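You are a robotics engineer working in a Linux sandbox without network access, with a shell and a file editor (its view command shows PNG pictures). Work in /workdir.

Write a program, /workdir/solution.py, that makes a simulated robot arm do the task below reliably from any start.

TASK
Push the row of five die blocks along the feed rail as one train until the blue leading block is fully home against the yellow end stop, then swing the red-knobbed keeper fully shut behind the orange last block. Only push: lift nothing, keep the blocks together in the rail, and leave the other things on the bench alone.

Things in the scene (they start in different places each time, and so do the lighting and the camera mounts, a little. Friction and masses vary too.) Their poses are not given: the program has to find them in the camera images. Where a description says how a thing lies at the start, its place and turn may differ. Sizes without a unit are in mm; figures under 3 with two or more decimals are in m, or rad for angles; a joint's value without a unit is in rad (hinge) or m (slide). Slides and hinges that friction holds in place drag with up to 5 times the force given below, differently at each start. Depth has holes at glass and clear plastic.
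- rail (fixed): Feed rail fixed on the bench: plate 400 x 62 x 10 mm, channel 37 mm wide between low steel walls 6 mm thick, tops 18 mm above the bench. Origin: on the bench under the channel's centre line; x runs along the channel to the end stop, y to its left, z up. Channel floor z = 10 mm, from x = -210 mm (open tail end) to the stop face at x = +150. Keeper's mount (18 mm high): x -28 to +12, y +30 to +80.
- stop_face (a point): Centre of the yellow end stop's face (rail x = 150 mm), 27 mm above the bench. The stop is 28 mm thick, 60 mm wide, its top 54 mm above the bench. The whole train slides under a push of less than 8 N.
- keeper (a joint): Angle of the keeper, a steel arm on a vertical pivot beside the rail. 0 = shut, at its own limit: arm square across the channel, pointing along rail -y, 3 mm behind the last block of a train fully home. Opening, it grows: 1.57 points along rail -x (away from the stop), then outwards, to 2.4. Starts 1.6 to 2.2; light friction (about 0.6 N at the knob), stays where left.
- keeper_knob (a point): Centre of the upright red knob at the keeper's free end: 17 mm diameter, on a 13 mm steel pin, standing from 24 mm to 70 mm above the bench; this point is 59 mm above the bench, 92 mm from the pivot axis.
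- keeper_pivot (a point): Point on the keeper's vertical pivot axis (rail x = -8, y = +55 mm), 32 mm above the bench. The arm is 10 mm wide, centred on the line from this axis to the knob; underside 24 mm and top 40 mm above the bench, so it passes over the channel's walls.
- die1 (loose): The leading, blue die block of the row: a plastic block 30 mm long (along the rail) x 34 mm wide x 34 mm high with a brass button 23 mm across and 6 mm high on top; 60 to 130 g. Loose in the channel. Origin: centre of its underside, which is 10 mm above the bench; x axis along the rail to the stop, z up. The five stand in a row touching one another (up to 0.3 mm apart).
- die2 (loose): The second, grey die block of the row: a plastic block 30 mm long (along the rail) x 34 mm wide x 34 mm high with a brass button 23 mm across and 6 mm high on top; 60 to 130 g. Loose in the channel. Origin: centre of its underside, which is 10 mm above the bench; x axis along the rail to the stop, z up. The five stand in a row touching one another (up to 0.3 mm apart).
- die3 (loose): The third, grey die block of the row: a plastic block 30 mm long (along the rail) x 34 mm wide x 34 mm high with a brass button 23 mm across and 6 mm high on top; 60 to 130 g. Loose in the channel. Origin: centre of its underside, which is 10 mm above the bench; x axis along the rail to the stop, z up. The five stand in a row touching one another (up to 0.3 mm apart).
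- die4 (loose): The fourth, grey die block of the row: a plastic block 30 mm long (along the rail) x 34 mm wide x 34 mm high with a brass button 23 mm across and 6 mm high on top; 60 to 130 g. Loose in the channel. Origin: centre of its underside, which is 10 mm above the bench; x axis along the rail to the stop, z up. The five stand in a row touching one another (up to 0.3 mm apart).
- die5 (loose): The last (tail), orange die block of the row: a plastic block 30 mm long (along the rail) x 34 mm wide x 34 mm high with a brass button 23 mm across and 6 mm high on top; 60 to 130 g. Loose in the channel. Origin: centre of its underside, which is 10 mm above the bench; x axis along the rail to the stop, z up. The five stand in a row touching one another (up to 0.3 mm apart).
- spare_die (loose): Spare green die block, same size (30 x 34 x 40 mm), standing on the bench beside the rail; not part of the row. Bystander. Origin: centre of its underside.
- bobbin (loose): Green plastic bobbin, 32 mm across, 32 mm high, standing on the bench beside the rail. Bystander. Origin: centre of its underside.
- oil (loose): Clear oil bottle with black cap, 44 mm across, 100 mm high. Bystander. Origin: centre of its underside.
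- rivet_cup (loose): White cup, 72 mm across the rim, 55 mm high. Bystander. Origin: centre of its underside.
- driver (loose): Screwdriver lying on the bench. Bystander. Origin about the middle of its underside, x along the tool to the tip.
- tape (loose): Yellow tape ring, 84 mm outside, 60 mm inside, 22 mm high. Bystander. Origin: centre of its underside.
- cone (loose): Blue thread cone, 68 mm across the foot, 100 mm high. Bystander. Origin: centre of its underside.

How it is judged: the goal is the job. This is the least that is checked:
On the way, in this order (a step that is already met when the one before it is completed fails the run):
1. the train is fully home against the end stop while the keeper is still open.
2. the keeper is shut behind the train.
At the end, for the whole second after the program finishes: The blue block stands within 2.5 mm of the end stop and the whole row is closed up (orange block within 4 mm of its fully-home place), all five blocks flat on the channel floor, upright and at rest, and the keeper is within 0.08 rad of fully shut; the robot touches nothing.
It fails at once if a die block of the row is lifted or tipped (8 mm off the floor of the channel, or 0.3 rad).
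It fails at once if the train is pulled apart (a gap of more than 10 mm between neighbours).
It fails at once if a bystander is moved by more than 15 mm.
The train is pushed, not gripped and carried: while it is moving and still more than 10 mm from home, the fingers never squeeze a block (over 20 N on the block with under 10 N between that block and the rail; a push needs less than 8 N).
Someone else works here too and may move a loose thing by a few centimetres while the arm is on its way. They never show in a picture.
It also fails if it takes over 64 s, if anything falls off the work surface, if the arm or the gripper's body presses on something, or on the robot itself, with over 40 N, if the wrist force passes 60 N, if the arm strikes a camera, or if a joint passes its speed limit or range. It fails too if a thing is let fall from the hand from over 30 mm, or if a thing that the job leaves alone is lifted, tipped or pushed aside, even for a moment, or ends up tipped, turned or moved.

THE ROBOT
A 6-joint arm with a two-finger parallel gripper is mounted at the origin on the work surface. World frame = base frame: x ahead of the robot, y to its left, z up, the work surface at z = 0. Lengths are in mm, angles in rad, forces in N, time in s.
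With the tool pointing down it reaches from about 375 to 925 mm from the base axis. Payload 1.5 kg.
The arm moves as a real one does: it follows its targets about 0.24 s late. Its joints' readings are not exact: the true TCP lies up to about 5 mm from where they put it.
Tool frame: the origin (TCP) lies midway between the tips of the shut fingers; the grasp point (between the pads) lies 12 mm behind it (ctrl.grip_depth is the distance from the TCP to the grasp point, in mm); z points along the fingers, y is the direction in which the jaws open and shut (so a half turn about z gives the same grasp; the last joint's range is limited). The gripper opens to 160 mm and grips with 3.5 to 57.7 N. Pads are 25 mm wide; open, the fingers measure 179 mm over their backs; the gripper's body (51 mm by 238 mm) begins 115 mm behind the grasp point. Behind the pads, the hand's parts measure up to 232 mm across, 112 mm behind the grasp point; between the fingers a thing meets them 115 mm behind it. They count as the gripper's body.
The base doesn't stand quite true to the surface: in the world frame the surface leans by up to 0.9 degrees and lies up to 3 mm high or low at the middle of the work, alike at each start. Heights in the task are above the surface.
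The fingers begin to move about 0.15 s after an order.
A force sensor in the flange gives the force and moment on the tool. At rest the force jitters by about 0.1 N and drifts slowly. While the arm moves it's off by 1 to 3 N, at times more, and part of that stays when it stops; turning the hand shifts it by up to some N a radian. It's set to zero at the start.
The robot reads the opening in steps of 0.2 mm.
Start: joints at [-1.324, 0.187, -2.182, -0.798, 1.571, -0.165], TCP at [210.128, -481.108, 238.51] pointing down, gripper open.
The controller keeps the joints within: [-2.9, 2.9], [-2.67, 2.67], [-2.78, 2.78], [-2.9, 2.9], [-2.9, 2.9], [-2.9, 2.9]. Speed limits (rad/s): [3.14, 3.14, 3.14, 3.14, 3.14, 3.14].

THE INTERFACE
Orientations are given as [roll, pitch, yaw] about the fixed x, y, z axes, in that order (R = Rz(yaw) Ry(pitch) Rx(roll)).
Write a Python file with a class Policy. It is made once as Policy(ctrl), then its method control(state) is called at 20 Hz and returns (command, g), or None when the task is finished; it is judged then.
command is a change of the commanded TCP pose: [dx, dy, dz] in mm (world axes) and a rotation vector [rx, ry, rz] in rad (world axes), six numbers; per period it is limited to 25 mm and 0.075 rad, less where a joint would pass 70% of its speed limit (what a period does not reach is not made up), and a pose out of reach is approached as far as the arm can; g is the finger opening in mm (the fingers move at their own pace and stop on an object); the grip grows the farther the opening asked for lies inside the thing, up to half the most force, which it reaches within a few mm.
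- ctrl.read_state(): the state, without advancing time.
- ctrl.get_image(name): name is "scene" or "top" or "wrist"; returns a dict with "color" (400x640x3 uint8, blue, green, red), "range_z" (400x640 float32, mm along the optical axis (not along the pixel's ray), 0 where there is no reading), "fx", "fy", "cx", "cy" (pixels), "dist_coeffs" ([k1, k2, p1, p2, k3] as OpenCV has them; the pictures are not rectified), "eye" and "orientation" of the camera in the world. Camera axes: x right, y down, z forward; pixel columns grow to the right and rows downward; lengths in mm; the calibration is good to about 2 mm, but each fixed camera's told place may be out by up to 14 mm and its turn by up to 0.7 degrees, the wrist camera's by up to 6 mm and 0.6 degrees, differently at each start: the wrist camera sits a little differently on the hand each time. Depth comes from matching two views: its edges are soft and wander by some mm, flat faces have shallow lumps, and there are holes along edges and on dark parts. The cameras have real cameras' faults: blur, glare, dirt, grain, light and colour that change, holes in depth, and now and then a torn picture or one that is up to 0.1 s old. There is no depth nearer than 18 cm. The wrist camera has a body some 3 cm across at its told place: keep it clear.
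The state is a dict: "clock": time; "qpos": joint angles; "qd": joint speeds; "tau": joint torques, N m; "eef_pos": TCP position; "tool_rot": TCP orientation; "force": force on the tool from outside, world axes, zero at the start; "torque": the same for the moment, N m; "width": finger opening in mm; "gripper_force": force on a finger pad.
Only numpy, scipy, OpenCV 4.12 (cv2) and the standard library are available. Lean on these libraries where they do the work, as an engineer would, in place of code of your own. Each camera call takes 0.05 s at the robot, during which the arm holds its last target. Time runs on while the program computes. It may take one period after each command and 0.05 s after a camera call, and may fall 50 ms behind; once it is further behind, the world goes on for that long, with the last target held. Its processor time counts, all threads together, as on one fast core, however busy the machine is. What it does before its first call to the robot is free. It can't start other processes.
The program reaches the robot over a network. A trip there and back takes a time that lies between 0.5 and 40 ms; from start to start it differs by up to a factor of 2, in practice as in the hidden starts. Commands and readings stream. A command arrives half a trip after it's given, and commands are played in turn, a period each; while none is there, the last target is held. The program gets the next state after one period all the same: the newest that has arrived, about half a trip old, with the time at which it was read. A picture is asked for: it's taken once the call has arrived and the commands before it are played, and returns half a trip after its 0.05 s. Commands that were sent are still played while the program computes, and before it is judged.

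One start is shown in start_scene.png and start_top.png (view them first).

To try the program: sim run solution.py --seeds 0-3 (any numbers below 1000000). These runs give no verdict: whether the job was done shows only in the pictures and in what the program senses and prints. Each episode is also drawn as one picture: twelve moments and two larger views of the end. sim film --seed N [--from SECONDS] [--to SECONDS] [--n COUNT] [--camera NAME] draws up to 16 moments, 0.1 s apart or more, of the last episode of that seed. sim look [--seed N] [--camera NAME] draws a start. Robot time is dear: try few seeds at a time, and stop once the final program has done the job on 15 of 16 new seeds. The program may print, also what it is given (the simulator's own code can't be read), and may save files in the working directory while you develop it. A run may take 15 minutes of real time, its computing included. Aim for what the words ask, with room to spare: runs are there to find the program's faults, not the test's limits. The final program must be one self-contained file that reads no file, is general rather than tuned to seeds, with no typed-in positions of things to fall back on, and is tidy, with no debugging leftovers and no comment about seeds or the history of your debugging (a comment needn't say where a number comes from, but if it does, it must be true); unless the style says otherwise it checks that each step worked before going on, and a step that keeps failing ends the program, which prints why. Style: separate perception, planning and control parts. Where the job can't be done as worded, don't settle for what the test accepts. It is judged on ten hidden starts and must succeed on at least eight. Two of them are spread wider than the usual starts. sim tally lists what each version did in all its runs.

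View /workdir/start_scene.png

View /workdir/start_top.png

```bash
cd /workdir; ls -la; sim --help; nproc; python3 -c "import cv2,scipy,numpy;print(cv2.__version__,scipy.__version__,numpy.__version__)"; python3 -c "import matplotlib"
```

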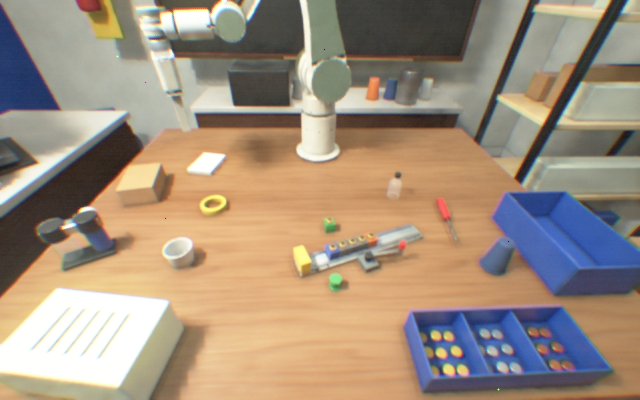

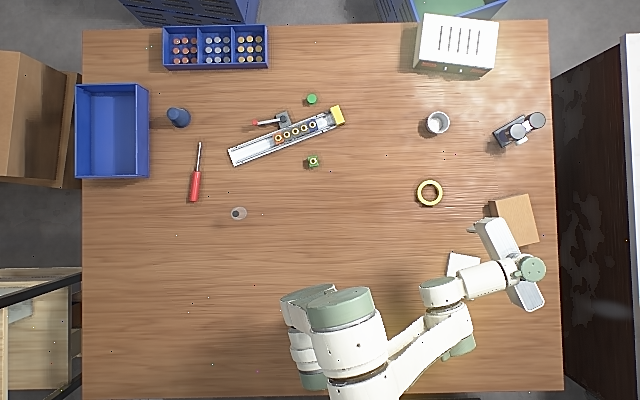

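```text
total 636
drwxr-xr-x  3 agent agent   4096 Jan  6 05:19 .
drwxr-xr-x 23 root  root    4096 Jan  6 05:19 ..
drwxr-xr-x  2 agent agent   4096 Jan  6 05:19 pics
-rw-r--r--  1 agent agent 327191 Jan  1  1970 start_scene.png
-rw-r--r--  1 agent agent 307951 Jan  1  1970 start_top.png
usage: sim [-h] {run,look,film,tally} ...

positional arguments:
  {run,look,film,tally}

options:
  -h, --help            show this help message and exit
4
4.12.0 1.16.1 2.3.5
Traceback (most recent call last):
  File "<string>", line 1, in <module>
    import matplotlib
ModuleNotFoundError: No module named 'matplotlib'
```

```bash
cd /workdir; sim run --help; sim look --help; sim film --help; sim tally; ls pics; for s in 1 2 3 4 5 6; do sim look --seed $s --camera top; done; sim look --seed 1 --camera wrist
```

```text
usage: sim run [-h] [--seeds SEEDS] [--film] program

positional arguments:
  program

options:
  -h, --help     show this help message and exit
  --seeds SEEDS
  --film
usage: sim look [-h] [--seed SEED] [--camera CAMERA]

options:
  -h, --help       show this help message and exit
  --seed SEED
  --camera CAMERA
usage: sim film [-h] [--seed SEED] [--from START] [--to STOP] [--n N]
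                [--camera CAMERA]

options:
  -h, --help       show this help message and exit
  --seed SEED
  --from START
  --to STOP
  --n N
  --camera CAMERA
no runs yet
picture: /workdir/pics/look_1.png
picture: /workdir/pics/look_2.png
picture: /workdir/pics/look_3.png
picture: /workdir/pics/look_4.png
picture: /workdir/pics/look_5.png
picture: /workdir/pics/look_6.png
picture: /workdir/pics/look_7.png
```

```bash
cd /workdir; python3 -c "
import cv2,numpy as np
im=[cv2.imread(f'pics/look_{i}.png') for i in range(1,8)]
print([i.shape for i in im])
cv2.imwrite('m.png',np.vstack([np.hstack(im[i:i+2]) for i in (0,2,4)]))"
```

View /workdir/m.png

View /workdir/pics/look_7.png

```text
[(400, 640, 3), (400, 640, 3), (400, 640, 3), (400, 640, 3), (400, 640, 3), (400, 640, 3), (400, 640, 3)]
```

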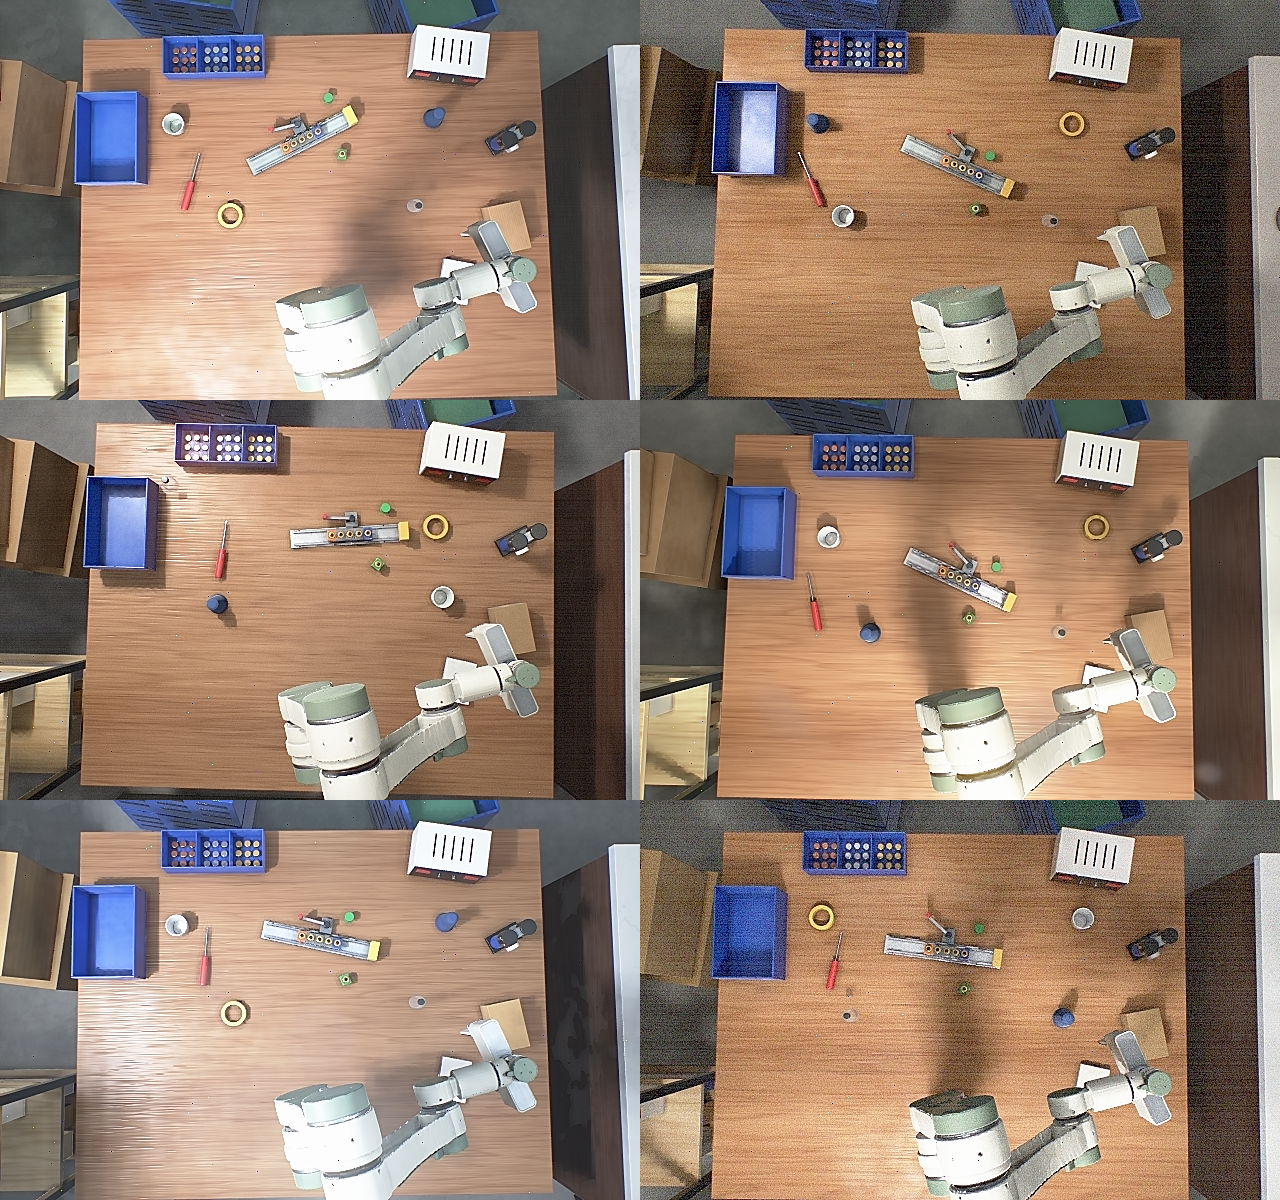

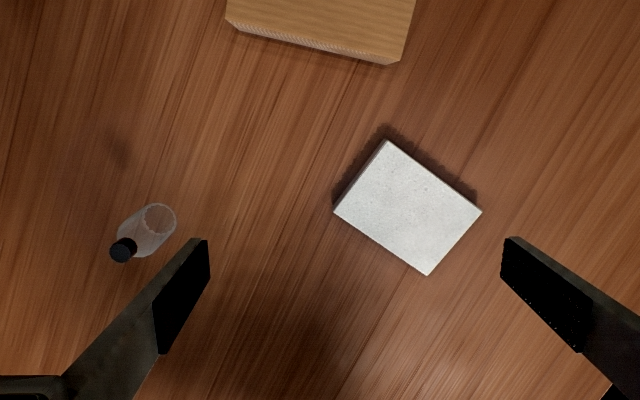

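```bash
cd /workdir; mkdir -p data; cat > probe0.py <<'E'
import pickle, numpy as np, time
class Policy:
    def __init__(s,ctrl): s.c=ctrl
    def control(s,st):
        d={n:s.c.get_image(n) for n in ('top','scene','wrist')}
        d['state']=st
        print(st, s.c.grip_depth, [a for a in dir(s.c) if not a.startswith('_')])
        for n in ('top','scene','wrist'): print(n,{k:v for k,v in d[n].items() if k not in('color','range_z')})
        pickle.dump(d,open('data/start_%d.pkl'%(time.time()*1000),'wb'))
        return None
E
sim run probe0.py --seeds 0-3; ls data pics
```

```text
seed 0: ran (1.5 s)
  peaks (forces smoothed over 0.04 s; joint_speed as a share of its limit): {'wrist_N': 0.04, 'joint_speed': 0.0}
  printed:
    {'clock': 0.0, 'qpos': array([-1.32407211,  0.19250041, -2.18157411, -0.79191417,  1.57093611,
           -0.16520551]), 'qd': array([ 0.00177226, -0.00092317, -0.00346682, -0.00132997, -0.00315276,
           -0.00028421]), 'tau': array([-6.70304729e-01, -3.19432436e+01,  2.14167969e+01, -4.96232689e+00,
           -2.88386157e-02,  2.83098576e-03]), 'eef_pos': array([ 209.68785755, -478.93452826,  234.44966185]), 'tool_rot': array([-3.13958582,  0.0111863 , -1.15885617]), 'force': array([0., 0., 0.]), 'torque': array([-4.26964389e-05, -6.00752536e-04,  3.63401457e-04]), 'gripper_force': 0.0, 'width': 160.024} 11.5 ['MotionError', 'get_image', 'grip_depth', 'read_state']
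    top {'fx': 493.69, 'fy': 493.69, 'cx': 316.42, 'cy': 177.2, 'dist_coeffs': array([0., 0., 0., 0., 0.]), 'eye': array([ 357.25611917,  -18.54700478, 1671.20436852]), 'orientation': array([-3.06617405,  0.00311864, -1.58382161])}
    scene {'fx': 275.22222222222223, 'fy': 275.22222222222223, 'cx': 319.5, 'cy': 199.5, 'dist_coeffs': array([-0.0033,  0.0014,  0.    ,  0.    ,  0.    ]), 'eye': array([1118.88108688,  -69.5949607 ,  638.01046925]), 'orientation': array([-2.28629031, -0.01514198,  1.48142453])}
    wrist {'fx': 390.76, 'fy': 390.24, 'cx': 317.52, 'cy': 200.43, 'dist_coeffs': array([-0.05217,  0.05894,  0.00016,  0.00083, -0.01939]), 'eye': array([ 266.96162446, -548.12593702,  432.50390307]), 'orientation': array([ 2.86479339,  0.00290759, -2.73069085])}
seed 1: ran (1.5 s)
  peaks (forces smoothed over 0.04 s; joint_speed as a share of its limit): {'wrist_N': 0.04, 'joint_speed': 0.0}
  printed:
    {'clock': 0.0, 'qpos': array([-1.32406965,  0.19250266, -2.18157753, -0.79191662,  1.57093681,
           -0.16519901]), 'qd': array([-0.00088881,  0.0009527 , -0.00289926,  0.00011143,  0.00425217,
            0.00307345]), 'tau': array([-6.68771415e-01, -3.19525156e+01,  2.14202965e+01, -4.96127683e+00,
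           -2.10251918e-02,  6.58718426e-03]), 'eef_pos': array([ 209.68889355, -478.93267545,  234.44750801]), 'tool_rot': array([-3.13958468,  0.01118938, -1.15886021]), 'force': array([0., 0., 0.]), 'torque': array([0.00696306, 0.00464177, 0.00262376]), 'gripper_force': 0.0, 'width': 160.024} 11.5 ['MotionError', 'get_image', 'grip_depth', 'read_state']
    top {'fx': 493.69, 'fy': 493.69, 'cx': 316.42, 'cy': 177.2, 'dist_coeffs': array([0., 0., 0., 0., 0.]), 'eye': array([ 329.63392016,   -5.00299305, 1685.53648086]), 'orientation': array([-3.05880873,  0.01227487, -1.59052584])}
    scene {'fx': 275.22222222222223, 'fy': 275.22222222222223, 'cx': 319.5, 'cy': 199.5, 'dist_coeffs': array([-0.0033,  0.0014,  0.    ,  0.    ,  0.    ]), 'eye': array([1125.83890238,  -88.51851825,  592.0118494 ]), 'orientation': array([-2.2581741 , -0.01678401,  1.44198931])}
    wrist {'fx': 390.76, 'fy': 390.24, 'cx': 317.52, 'cy': 200.43, 'dist_coeffs': array([-0.05217,  0.05894,  0.00016,  0.00083, -0.01939]), 'eye': array([ 266.96053226, -548.12643996,  432.50952981]), 'orientation': array([ 2.86479339,  0.00290759, -2.73069085])}
seed 2: ran (1.5 s)
  peaks (forces smoothed over 0.04 s; joint_speed as a share of its limit): {'wrist_N': 0.04, 'joint_speed': 0.0}
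  printed:
    {'clock': 0.0, 'qpos': array([-1.32406635,  0.19250275, -2.18157595, -0.7919144 ,  1.57093414,
           -0.16519704]), 'qd': array([-0.00136869, -0.00144988,  0.00283388,  0.00166   ,  0.00238758,
           -0.00311376]), 'tau': array([-6.70279328e-01, -3.19587483e+01,  2.14165206e+01, -4.96246785e+00,
           -2.81970288e-02, -5.09059800e-03]), 'eef_pos': array([ 209.68981111, -478.93235026,  234.44770147]), 'tool_rot': array([-3.13958722,  0.01119054, -1.15885887]), 'force': array([0., 0., 0.]), 'torque': array([-0.00010689,  0.00101158,  0.00076283]), 'gripper_force': 0.0, 'width': 160.024} 11.5 ['MotionError', 'get_image', 'grip_depth', 'read_state']
    top {'fx': 493.69, 'fy': 493.69, 'cx': 316.42, 'cy': 177.2, 'dist_coeffs': array([0., 0., 0., 0., 0.]), 'eye': array([ 347.85617581,    8.07842496, 1700.1078233 ]), 'orientation': array([-3.05736116, -0.0131938 , -1.55768562])}
    scene {'fx': 275.22222222222223, 'fy': 275.22222222222223, 'cx': 319.5, 'cy': 199.5, 'dist_coeffs': array([-0.0033,  0.0014,  0.    ,  0.    ,  0.    ]), 'eye': array([1135.96233352,  -56.91881451,  616.14867436]), 'orientation': array([-2.28009829,  0.0068571 ,  1.49557977])}
    wrist {'fx': 390.76, 'fy': 390.24, 'cx': 317.52, 'cy': 200.43, 'dist_coeffs': array([-0.05217,  0.05894,  0.00016,  0.00083, -0.01939]), 'eye': array([ 266.95965526, -548.12045705,  432.51471111]), 'orientation': array([ 2.86479339,  0.00290759, -2.73069085])}
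seed 3: ran (1.49 s)
  peaks (forces smoothed over 0.04 s; joint_speed as a share of its limit): {'wrist_N': 0.04, 'joint_speed': 0.0}
  printed:
    {'clock': 0.0, 'qpos': array([-1.32406873,  0.19250231, -2.18157841, -0.79191468,  1.57094011,
           -0.1652003 ]), 'qd': array([-0.00200242,  0.00219703,  0.00080792,  0.00242601, -0.00070432,
           -0.00221008]), 'tau': array([-6.76197293e-01, -3.19692198e+01,  2.14149277e+01, -4.95453519e+00,
           -2.48604270e-02, -1.01129462e-03]), 'eef_pos': array([ 209.68998533, -478.93133655,  234.44691887]), 'tool_rot': array([-3.139581  ,  0.01119126, -1.15885798]), 'force': array([0., 0., 0.]), 'torque': array([-0.00548163,  0.00085857,  0.00417879]), 'gripper_force': 0.0, 'width': 160.024} 11.5 ['MotionError', 'get_image', 'grip_depth', 'read_state']
    top {'fx': 493.69, 'fy': 493.69, 'cx': 316.42, 'cy': 177.2, 'dist_coeffs': array([0., 0., 0., 0., 0.]), 'eye': array([ 359.96590068,   -8.21941727, 1699.46118281]), 'orientation': array([-3.08317885,  0.00373663, -1.54703415])}
    scene {'fx': 275.22222222222223, 'fy': 275.22222222222223, 'cx': 319.5, 'cy': 199.5, 'dist_coeffs': array([-0.0033,  0.0014,  0.    ,  0.    ,  0.    ]), 'eye': array([1137.76102919,  -70.5589574 ,  617.9849334 ]), 'orientation': array([-2.28403072,  0.00341823,  1.48232653])}
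    wrist {'fx': 390.76, 'fy': 390.24, 'cx': 317.52, 'cy': 200.43, 'dist_coeffs': array([-0.05217,  0.05894,  0.00016,  0.00083, -0.01939]), 'eye': array([ 266.96107877, -548.12298674,  432.50711827]), 'orientation': array([ 2.86479262,  0.00290812, -2.73069042])}
4 run
data:
start_1799212890841.pkl
start_1799212890978.pkl
start_1799212891106.pkl
start_1799212891635.pkl

pics:
look_1.png
look_2.png
look_3.png
look_4.png
look_5.png
look_6.png
look_7.png
```

```bash
cd /workdir; cat > a.py <<'E'
import pickle,glob,cv2,numpy as np
from scipy.spatial.transform import Rotation as Ro
np.set_printoptions(precision=3,suppress=True)
rows=[]
for f in sorted(glob.glob('data/start_*')):
    d=pickle.load(open(f,'rb')); st=d['state']; w=d['wrist']
    R=Ro.from_euler('xyz',st['tool_rot']).as_matrix(); C=Ro.from_euler('xyz',w['orientation']).as_matrix()
    print(R.T@(w['eye']-st['eef_pos']),'\n',R.T@C)
    t=d['top'];z=t['range_z']
    v,u=np.mgrid[:400,:640]
    P=np.stack([(u-t['cx'])/t['fx']*z,(v-t['cy'])/t['fy']*z,z],-1)@Ro.from_euler('xyz',t['orientation']).as_matrix().T+t['eye']
    h=cv2.applyColorMap(np.clip((P[...,2]+20)*2.5,0,255).astype('u1'),cv2.COLORMAP_JET);h[z==0]=0
    rows.append(np.hstack([cv2.resize(x[70:230,190:450],None,fx=3,fy=3,interpolation=cv2.INTER_NEAREST) for x in (t['color'],h)]))
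cv2.imwrite('m.png',np.vstack(rows[:3]))
E
python3 a.py
```

View /workdir/m.png

```text
[  84.112  -25.177 -198.964] 
 [[-0.001 -0.965 -0.262]
 [ 1.    -0.001 -0.001]
 [ 0.001 -0.262  0.965]]
[  84.108  -25.176 -198.971] 
 [[-0.001 -0.965 -0.262]
 [ 1.    -0.001 -0.001]
 [ 0.001 -0.262  0.965]]
[  84.115  -25.176 -198.965] 
 [[-0.001 -0.965 -0.262]
 [ 1.    -0.001 -0.001]
 [ 0.001 -0.262  0.965]]
[  84.114  -25.178 -198.957] 
 [[-0.001 -0.965 -0.262]
 [ 1.    -0.001 -0.001]
 [ 0.001 -0.262  0.965]]
```

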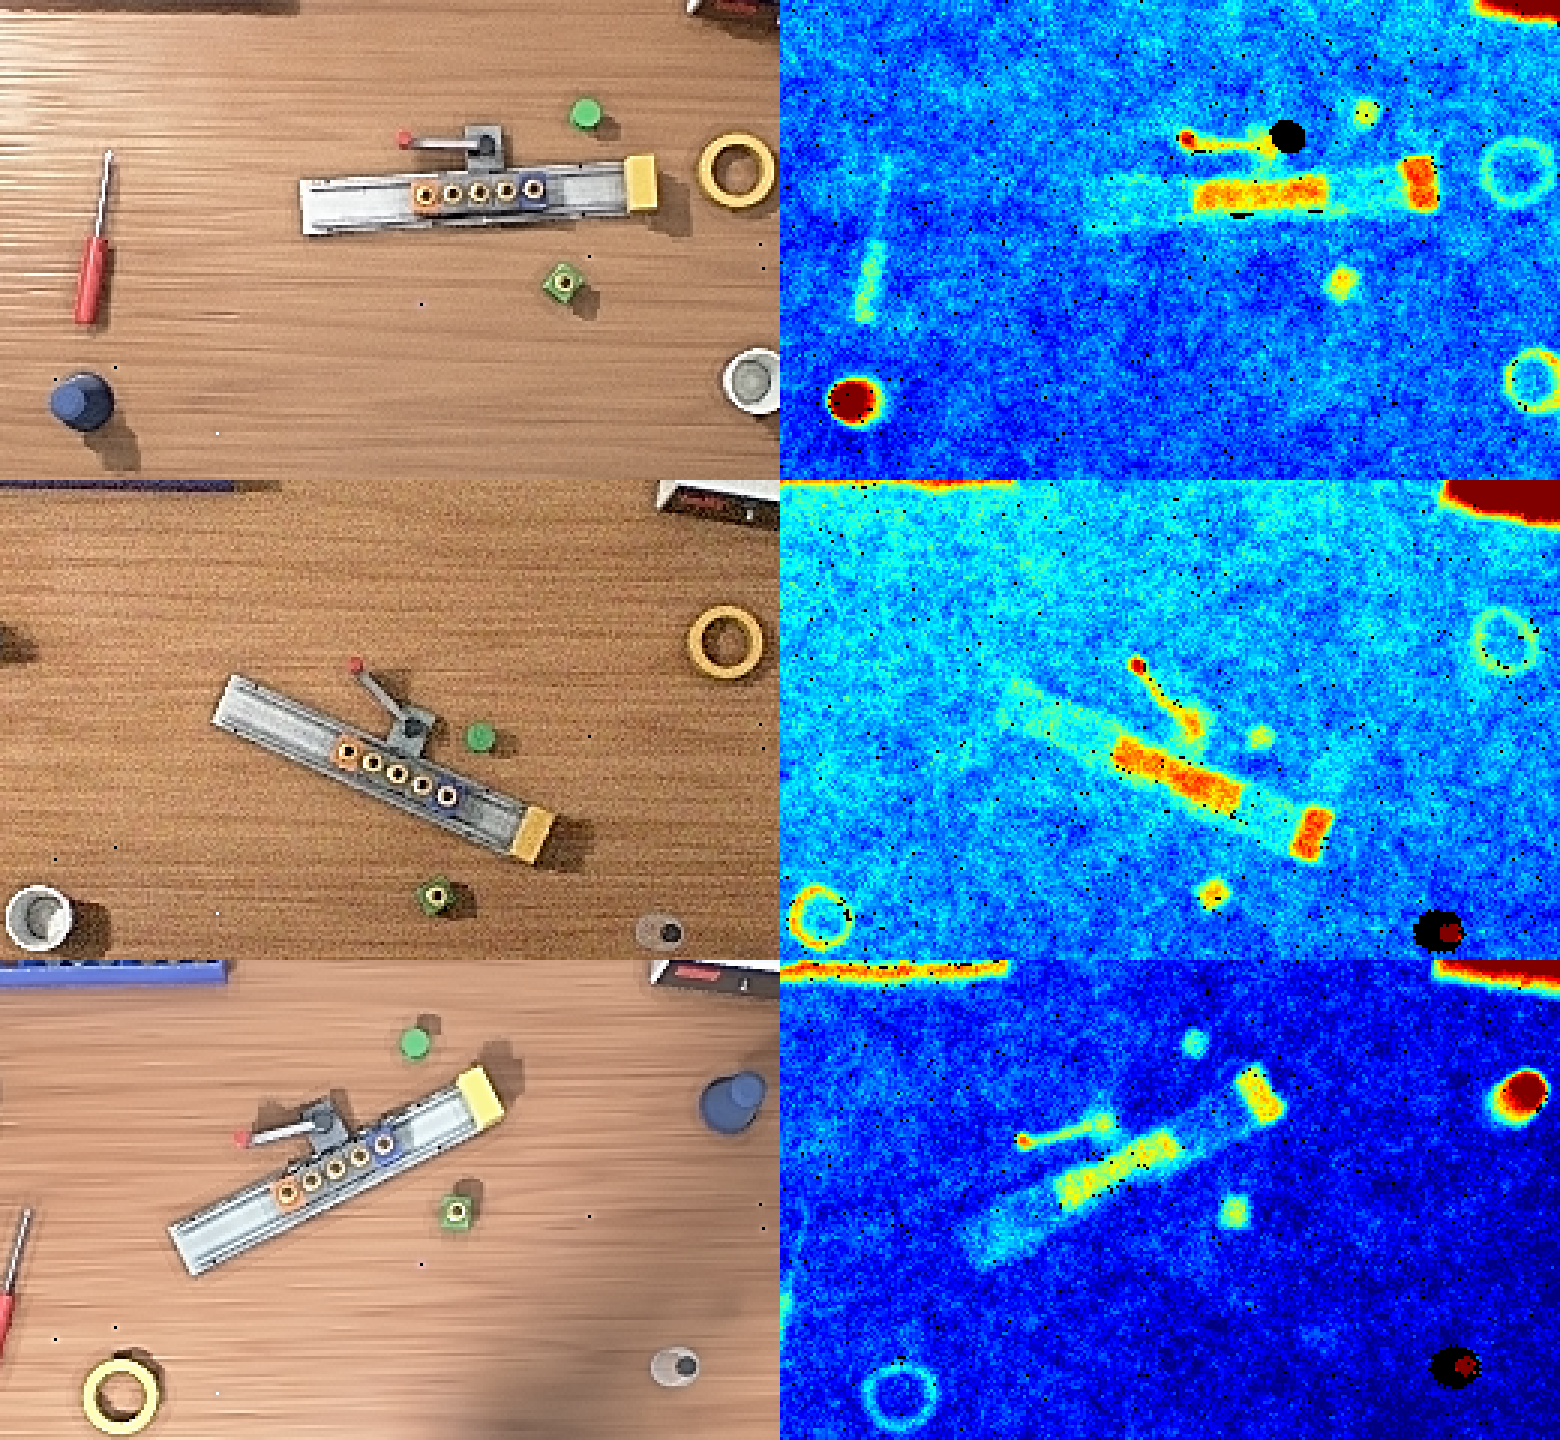

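```bash
cd /workdir; cat > base.py <<'E'
import cv2, numpy as np, pickle, time
from scipy.spatial.transform import Rotation
from scipy.optimize import least_squares
cv2.setNumThreads(1)
def rot(e): return Rotation.from_euler('xyz',e).as_matrix()
_rays={}
def cloud(im):
    key=(im['fx'],im['cx'])
    K=np.array([[im['fx'],0,im['cx']],[0,im['fy'],im['cy']],[0,0,1]])
    if key not in _rays:
        v,u=np.mgrid[:400,:640]
        r=cv2.undistortPoints(np.stack([u,v],-1).reshape(-1,1,2).astype('f4'),K,np.array(im['dist_coeffs'])).reshape(400,640,2)
        _rays[key]=np.dstack([r,np.ones((400,640),'f4')])
    return (_rays[key]*im['range_z'][...,None])@rot(im['orientation']).T+im['eye']
def plane(P):
    A=np.c_[P[:,:2],np.ones(len(P))]; c=np.array([0,0,np.median(P[:,2])])
    for tol in (25,12,8,5,4):
        k=abs(A@c-P[:,2])<tol; c=np.linalg.lstsq(A[k],P[k,2],rcond=None)[0]
    return c
def coarse(im):
    P=cloud(im); ok=(im['range_z']>0)&(P[...,0]>300)&(P[...,0]<1000)&(abs(P[...,1])<550)
    p=P[ok]; c=plane(p[::7]); h=p[:,2]-p[:,:2]@c[:2]-c[2]
    S=5.;ij=((p[:,:2]-[300,-550])/S).astype(int); sh=(141,221)
    idx=ij[:,0]*sh[1]+ij[:,1]
    n=np.bincount(idx,minlength=sh[0]*sh[1]).reshape(sh).astype('f4')
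    H=np.bincount(idx,np.clip(h,-10,70),minlength=sh[0]*sh[1]).reshape(sh).astype('f4')
    H=cv2.GaussianBlur(H,(0,0),.7)/(cv2.GaussianBlur(n,(0,0),.7)+1e-3)
    H=cv2.copyMakeBorder(H,30,30,30,30,cv2.BORDER_CONSTANT)
    g=np.arange(-46,47)*S; X,Y=np.meshgrid(g,g,indexing='ij'); best=[]
    for a in np.radians(np.arange(0,360,4)):
        x=X*np.cos(a)+Y*np.sin(a); y=-X*np.sin(a)+Y*np.cos(a)
        T=np.zeros_like(x,'f4'); M=((abs(y)<50)&(x>-222)&(x<198))
        T[(abs(y)<31)&(x>-210)&(x<190)]=12
        k=abs(y)<17; T[k]+=34*np.interp(x[k],[-130,-40,40,130],[0,1,1,0])
        T[(abs(y)<30)&(x>150)&(x<178)]=54
        T[(abs(x+8)<20)&(y>30)&(y<80)]=25
        T=(T-T[M].mean())*M; T/=np.linalg.norm(T); M=M.astype('f4')
        num=cv2.matchTemplate(H,T.astype('f4'),cv2.TM_CCORR); s1=cv2.matchTemplate(H,M,cv2.TM_CCORR); s2=cv2.matchTemplate(H*H,M,cv2.TM_CCORR)
        r=num/np.sqrt(np.maximum(s2-s1*s1/M.sum(),0)+25*M.sum())
        i,j=np.unravel_index(r.argmax(),r.shape)
        best.append((r.max(),300+(i+16.5)*S,-550+(j+16.5)*S,a))
    best.sort(reverse=True)
    return best[0],[b for b in best if abs((b[3]-best[0][3]+np.pi)%(2*np.pi)-np.pi)>.5][0],c
class Arm:
    def __init__(s,c):
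        s.c=c; s.st=c.read_state(); s.p=s.st['eef_pos'].copy(); s.R=Rotation.from_euler('xyz',s.st['tool_rot']); s.g=160; s.log=[]
    def step(s,p,R):
        cmd=np.r_[p-s.p,(R*s.R.inv()).as_rotvec()]; s.p=np.array(p,float); s.R=R
        s.st=yield cmd,s.g
        s.log.append((s.st,s.p.copy()))
    def move(s,p,yaw,v=300,w=1.0):
        p=np.array(p,float);R=Rotation.from_euler('xyz',[np.pi,0,yaw]); p0,R0=s.p,s.R; rv=(R*R0.inv()).as_rotvec()
        n=int(max(np.linalg.norm(p-p0)/v,np.linalg.norm(rv)/w,.3)*1.5*20)+1
        for i in range(1,n+1):
            t=i/n;t=t*t*(3-2*t); yield from s.step(p0+(p-p0)*t,Rotation.from_rotvec(rv*t)*R0)
    def wait(s,t):
        for i in range(int(t*20)): yield from s.step(s.p,s.R)
E
cat > a.py <<'E'
from base import *
import glob
for f in sorted(glob.glob('data/start_*')):
    d=pickle.load(open(f,'rb'));t=time.time();print(coarse(d['top']),time.time()-t)
E
python3 a.py
cat base.py > probe1.py; cat >> probe1.py <<'E'
class Policy:
    def __init__(s,ctrl): s.c=ctrl; s.gen=None
    def run(s):
        a=Arm(s.c); D={}
        def snap(n,cams=('wrist',)):
            D[n]={k:s.c.get_image(k) for k in cams}; D[n]['state']=s.c.read_state(); st=D[n]['state']
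            print(n,st['clock'],(st['eef_pos']-a.p).round(2),st['tool_rot'].round(4),st['qpos'].round(2),st['force'].round(2),st['width'])
        snap('start',('top','wrist'))
        b,_,c=coarse(D['start']['top']); D['coarse']=b; print(b)
        o=np.array(b[1:3]); yaw=(b[3]+np.pi)%(2*np.pi)-np.pi; ex=np.array([np.cos(yaw),np.sin(yaw)]); ey=np.array([-ex[1],ex[0]])
        W=lambda x,y,z: np.r_[o+x*ex+y*ey,z]
        yield from a.move(W(20,-20,170),yaw+np.pi/2); yield from a.wait(.7); snap('open')
        a.g=0; yield from a.wait(2.5); snap('shut')
        yield from a.move(W(0,-20,110),yaw+np.pi/2); yield from a.wait(.7); snap('low',('wrist','scene'))
        yield from a.move(W(-40,0,130),yaw); yield from a.wait(.7); snap('along',('wrist','scene'))
        yield from a.move(W(-130,0,70),yaw); yield from a.wait(.7); snap('pre',('wrist','scene'))
        D['log']=a.log
        pickle.dump(D,open('data/p1_%d.pkl'%(o[0]*1000+abs(o[1])),'wb'))
    def control(s,st):
        try:
            if s.gen is None: s.gen=s.run(); return next(s.gen)
            return s.gen.send(st)
        except StopIteration: return None
E
sim run probe1.py --seeds 0-2
```

```text
((np.float32(0.82680565), np.float64(607.5), np.float64(-127.5), np.float64(4.817108735504349)), (np.float32(0.57833666), np.float64(847.5), np.float64(322.5), np.float64(1.53588974175501)), array([ 1.43091866e-02, -3.66907247e-03, -3.80438235e+00])) 0.2722046375274658
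((np.float32(0.84032506), np.float64(517.5), np.float64(-32.5), np.float64(4.328416544945937)), (np.float32(0.57721287), np.float64(517.5), np.float64(-37.5), np.float64(1.1868238913561442)), array([ 0.02020315,  0.0076277 , -2.01914673])) 0.23398995399475098
((np.float32(0.8196722), np.float64(607.5), np.float64(42.5), np.float64(5.1661745859032155)), (np.float32(0.5810348), np.float64(837.5), np.float64(362.5), np.float64(1.53588974175501)), array([ 1.51857467e-02,  1.37659690e-02, -1.57515780e+01])) 0.2466902732849121
((np.float32(0.8356436), np.float64(502.5), np.float64(2.5), np.float64(4.1887902047863905)), (np.float32(0.60329574), np.float64(507.5), np.float64(12.5), np.float64(1.0471975511965976)), array([0.01208984, 0.00631082, 1.5351121 ])) 0.23755979537963867
seed 0: ran (13.78 s, 0.31 s of it while the program computed)
  peaks (forces smoothed over 0.04 s; joint_speed as a share of its limit): {'wrist_N': 1.57, 'joint_speed': 0.32}
  printed:
    start 0.125 [ 0.01 -0.02  0.02] [-3.1396  0.0112 -1.1589] [-1.32  0.19 -2.18 -0.79  1.57 -0.17] [ 0.11 -0.16  0.15] 160.024
    (np.float32(0.8356436), np.float64(502.5), np.float64(2.5), np.float64(4.1887902047863905))
    open 3.95 [ 0.39 -2.35  4.09] [ 3.1395 -0.0112 -0.5241] [-0.19  0.26 -2.41 -1.12  1.57  0.33] [-3.87 -0.43 -0.42] 160.024
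    shut 6.5167 [ 0.44 -2.19  4.06] [ 3.1395 -0.0112 -0.5237] [-0.19  0.26 -2.41 -1.12  1.57  0.33] [-3.88 -0.5  -0.38] 0.482
    low 7.8583 [ 0.65 -2.25  4.37] [ 3.1398 -0.0118 -0.5238] [-0.15  0.48 -2.43 -1.35  1.56  0.37] [-3.23 -0.41 -0.2 ] 0.482
    along 11.0917 [ 0.4  -2.18  4.03] [ 3.1395 -0.0112 -2.0945] [-0.09  0.45 -2.29 -1.16  1.56  2.  ] [ 3.67 -2.57 -0.13] 0.482
    pre 12.475 [ 0.49 -2.41  4.31] [ 3.1398 -0.011  -2.0949] [ 0.05  0.68 -2.14 -1.24  1.56  2.15] [ 3.36 -2.74  0.22] 0.482
seed 1: ran (14.2 s, 0.29 s of it while the program computed)
  peaks (forces smoothed over 0.04 s; joint_speed as a share of its limit): {'wrist_N': 2.0, 'joint_speed': 0.33}
  printed:
    start 0.125 [ 0.01 -0.02  0.02] [-3.1396  0.0112 -1.1589] [-1.32  0.19 -2.18 -0.79  1.57 -0.17] [ 0.08  0.46 -0.03] 160.024
    (np.float32(0.8196722), np.float64(607.5), np.float64(42.5), np.float64(5.1661745859032155))
    open 4.3833 [ 0.38 -2.33  4.09] [ 3.1395 -0.0111  0.4534] [-0.12  0.46 -2.05 -0.95  1.58 -0.58] [ 0.52  5.59 -0.16] 160.024
    shut 6.9417 [ 0.44 -2.18  4.06] [ 3.1396 -0.0112  0.4537] [-0.12  0.46 -2.05 -0.95  1.58 -0.58] [ 0.44  5.59 -0.14] 0.482
    low 8.275 [ 0.64 -2.21  4.36] [ 3.1394 -0.0117  0.4536] [-0.1   0.59 -2.12 -1.14  1.58 -0.55] [0.47 5.37 0.37] 0.482
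    along 11.5083 [ 0.41 -2.19  4.03] [ 3.1396 -0.0112 -1.1171] [-0.01  0.54 -2.08 -1.06  1.56  1.11] [ 0.52  0.07 -0.3 ] 0.482
    pre 12.8917 [ 0.73 -2.43  4.34] [ 3.1401 -0.0114 -1.1176] [ 0.13  0.67 -2.17 -1.28  1.56  1.25] [0.38 0.27 0.22] 0.482
seed 2: ran (13.67 s, 0.3 s of it while the program computed)
  peaks (forces smoothed over 0.04 s; joint_speed as a share of its limit): {'wrist_N': 1.6, 'joint_speed': 0.32}
  printed:
    start 0.125 [ 0.   -0.02  0.01] [-3.1396  0.0112 -1.1589] [-1.32  0.19 -2.18 -0.79  1.57 -0.17] [-0.24  0.19  0.3 ] 160.024
    (np.float32(0.84032506), np.float64(517.5), np.float64(-32.5), np.float64(4.328416544945937))
    open 3.8417 [ 0.38 -2.36  4.1 ] [ 3.1395 -0.0112 -0.3844] [-0.27  0.29 -2.36 -1.1   1.57  0.12] [0.06 0.74 0.53] 160.024
    shut 6.4083 [ 0.43 -2.19  4.06] [ 3.1395 -0.0112 -0.3841] [-0.27  0.29 -2.36 -1.1   1.57  0.12] [0.27 0.22 0.36] 0.482
    low 7.7417 [ 0.64 -2.27  4.39] [ 3.1397 -0.0118 -0.3842] [-0.23  0.49 -2.39 -1.33  1.57  0.16] [-0.32  0.78  0.01] 0.482
    along 10.975 [ 0.4  -2.19  4.03] [ 3.1395 -0.0112 -1.9549] [-0.15  0.46 -2.27 -1.15  1.56  1.8 ] [-0.47 -1.22 -0.03] 0.482
    pre 12.3583 [ 0.52 -2.44  4.31] [ 3.1399 -0.011  -1.9553] [ 0.    0.67 -2.16 -1.26  1.56  1.96] [-0.72 -0.8  -0.02] 0.482
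seed 0 drawn, picture: /workdir/pics/film_7_0.png
seed 1 drawn, picture: /workdir/pics/film_7_1.png
seed 2 drawn, picture: /workdir/pics/film_7_2.png
3 run
```

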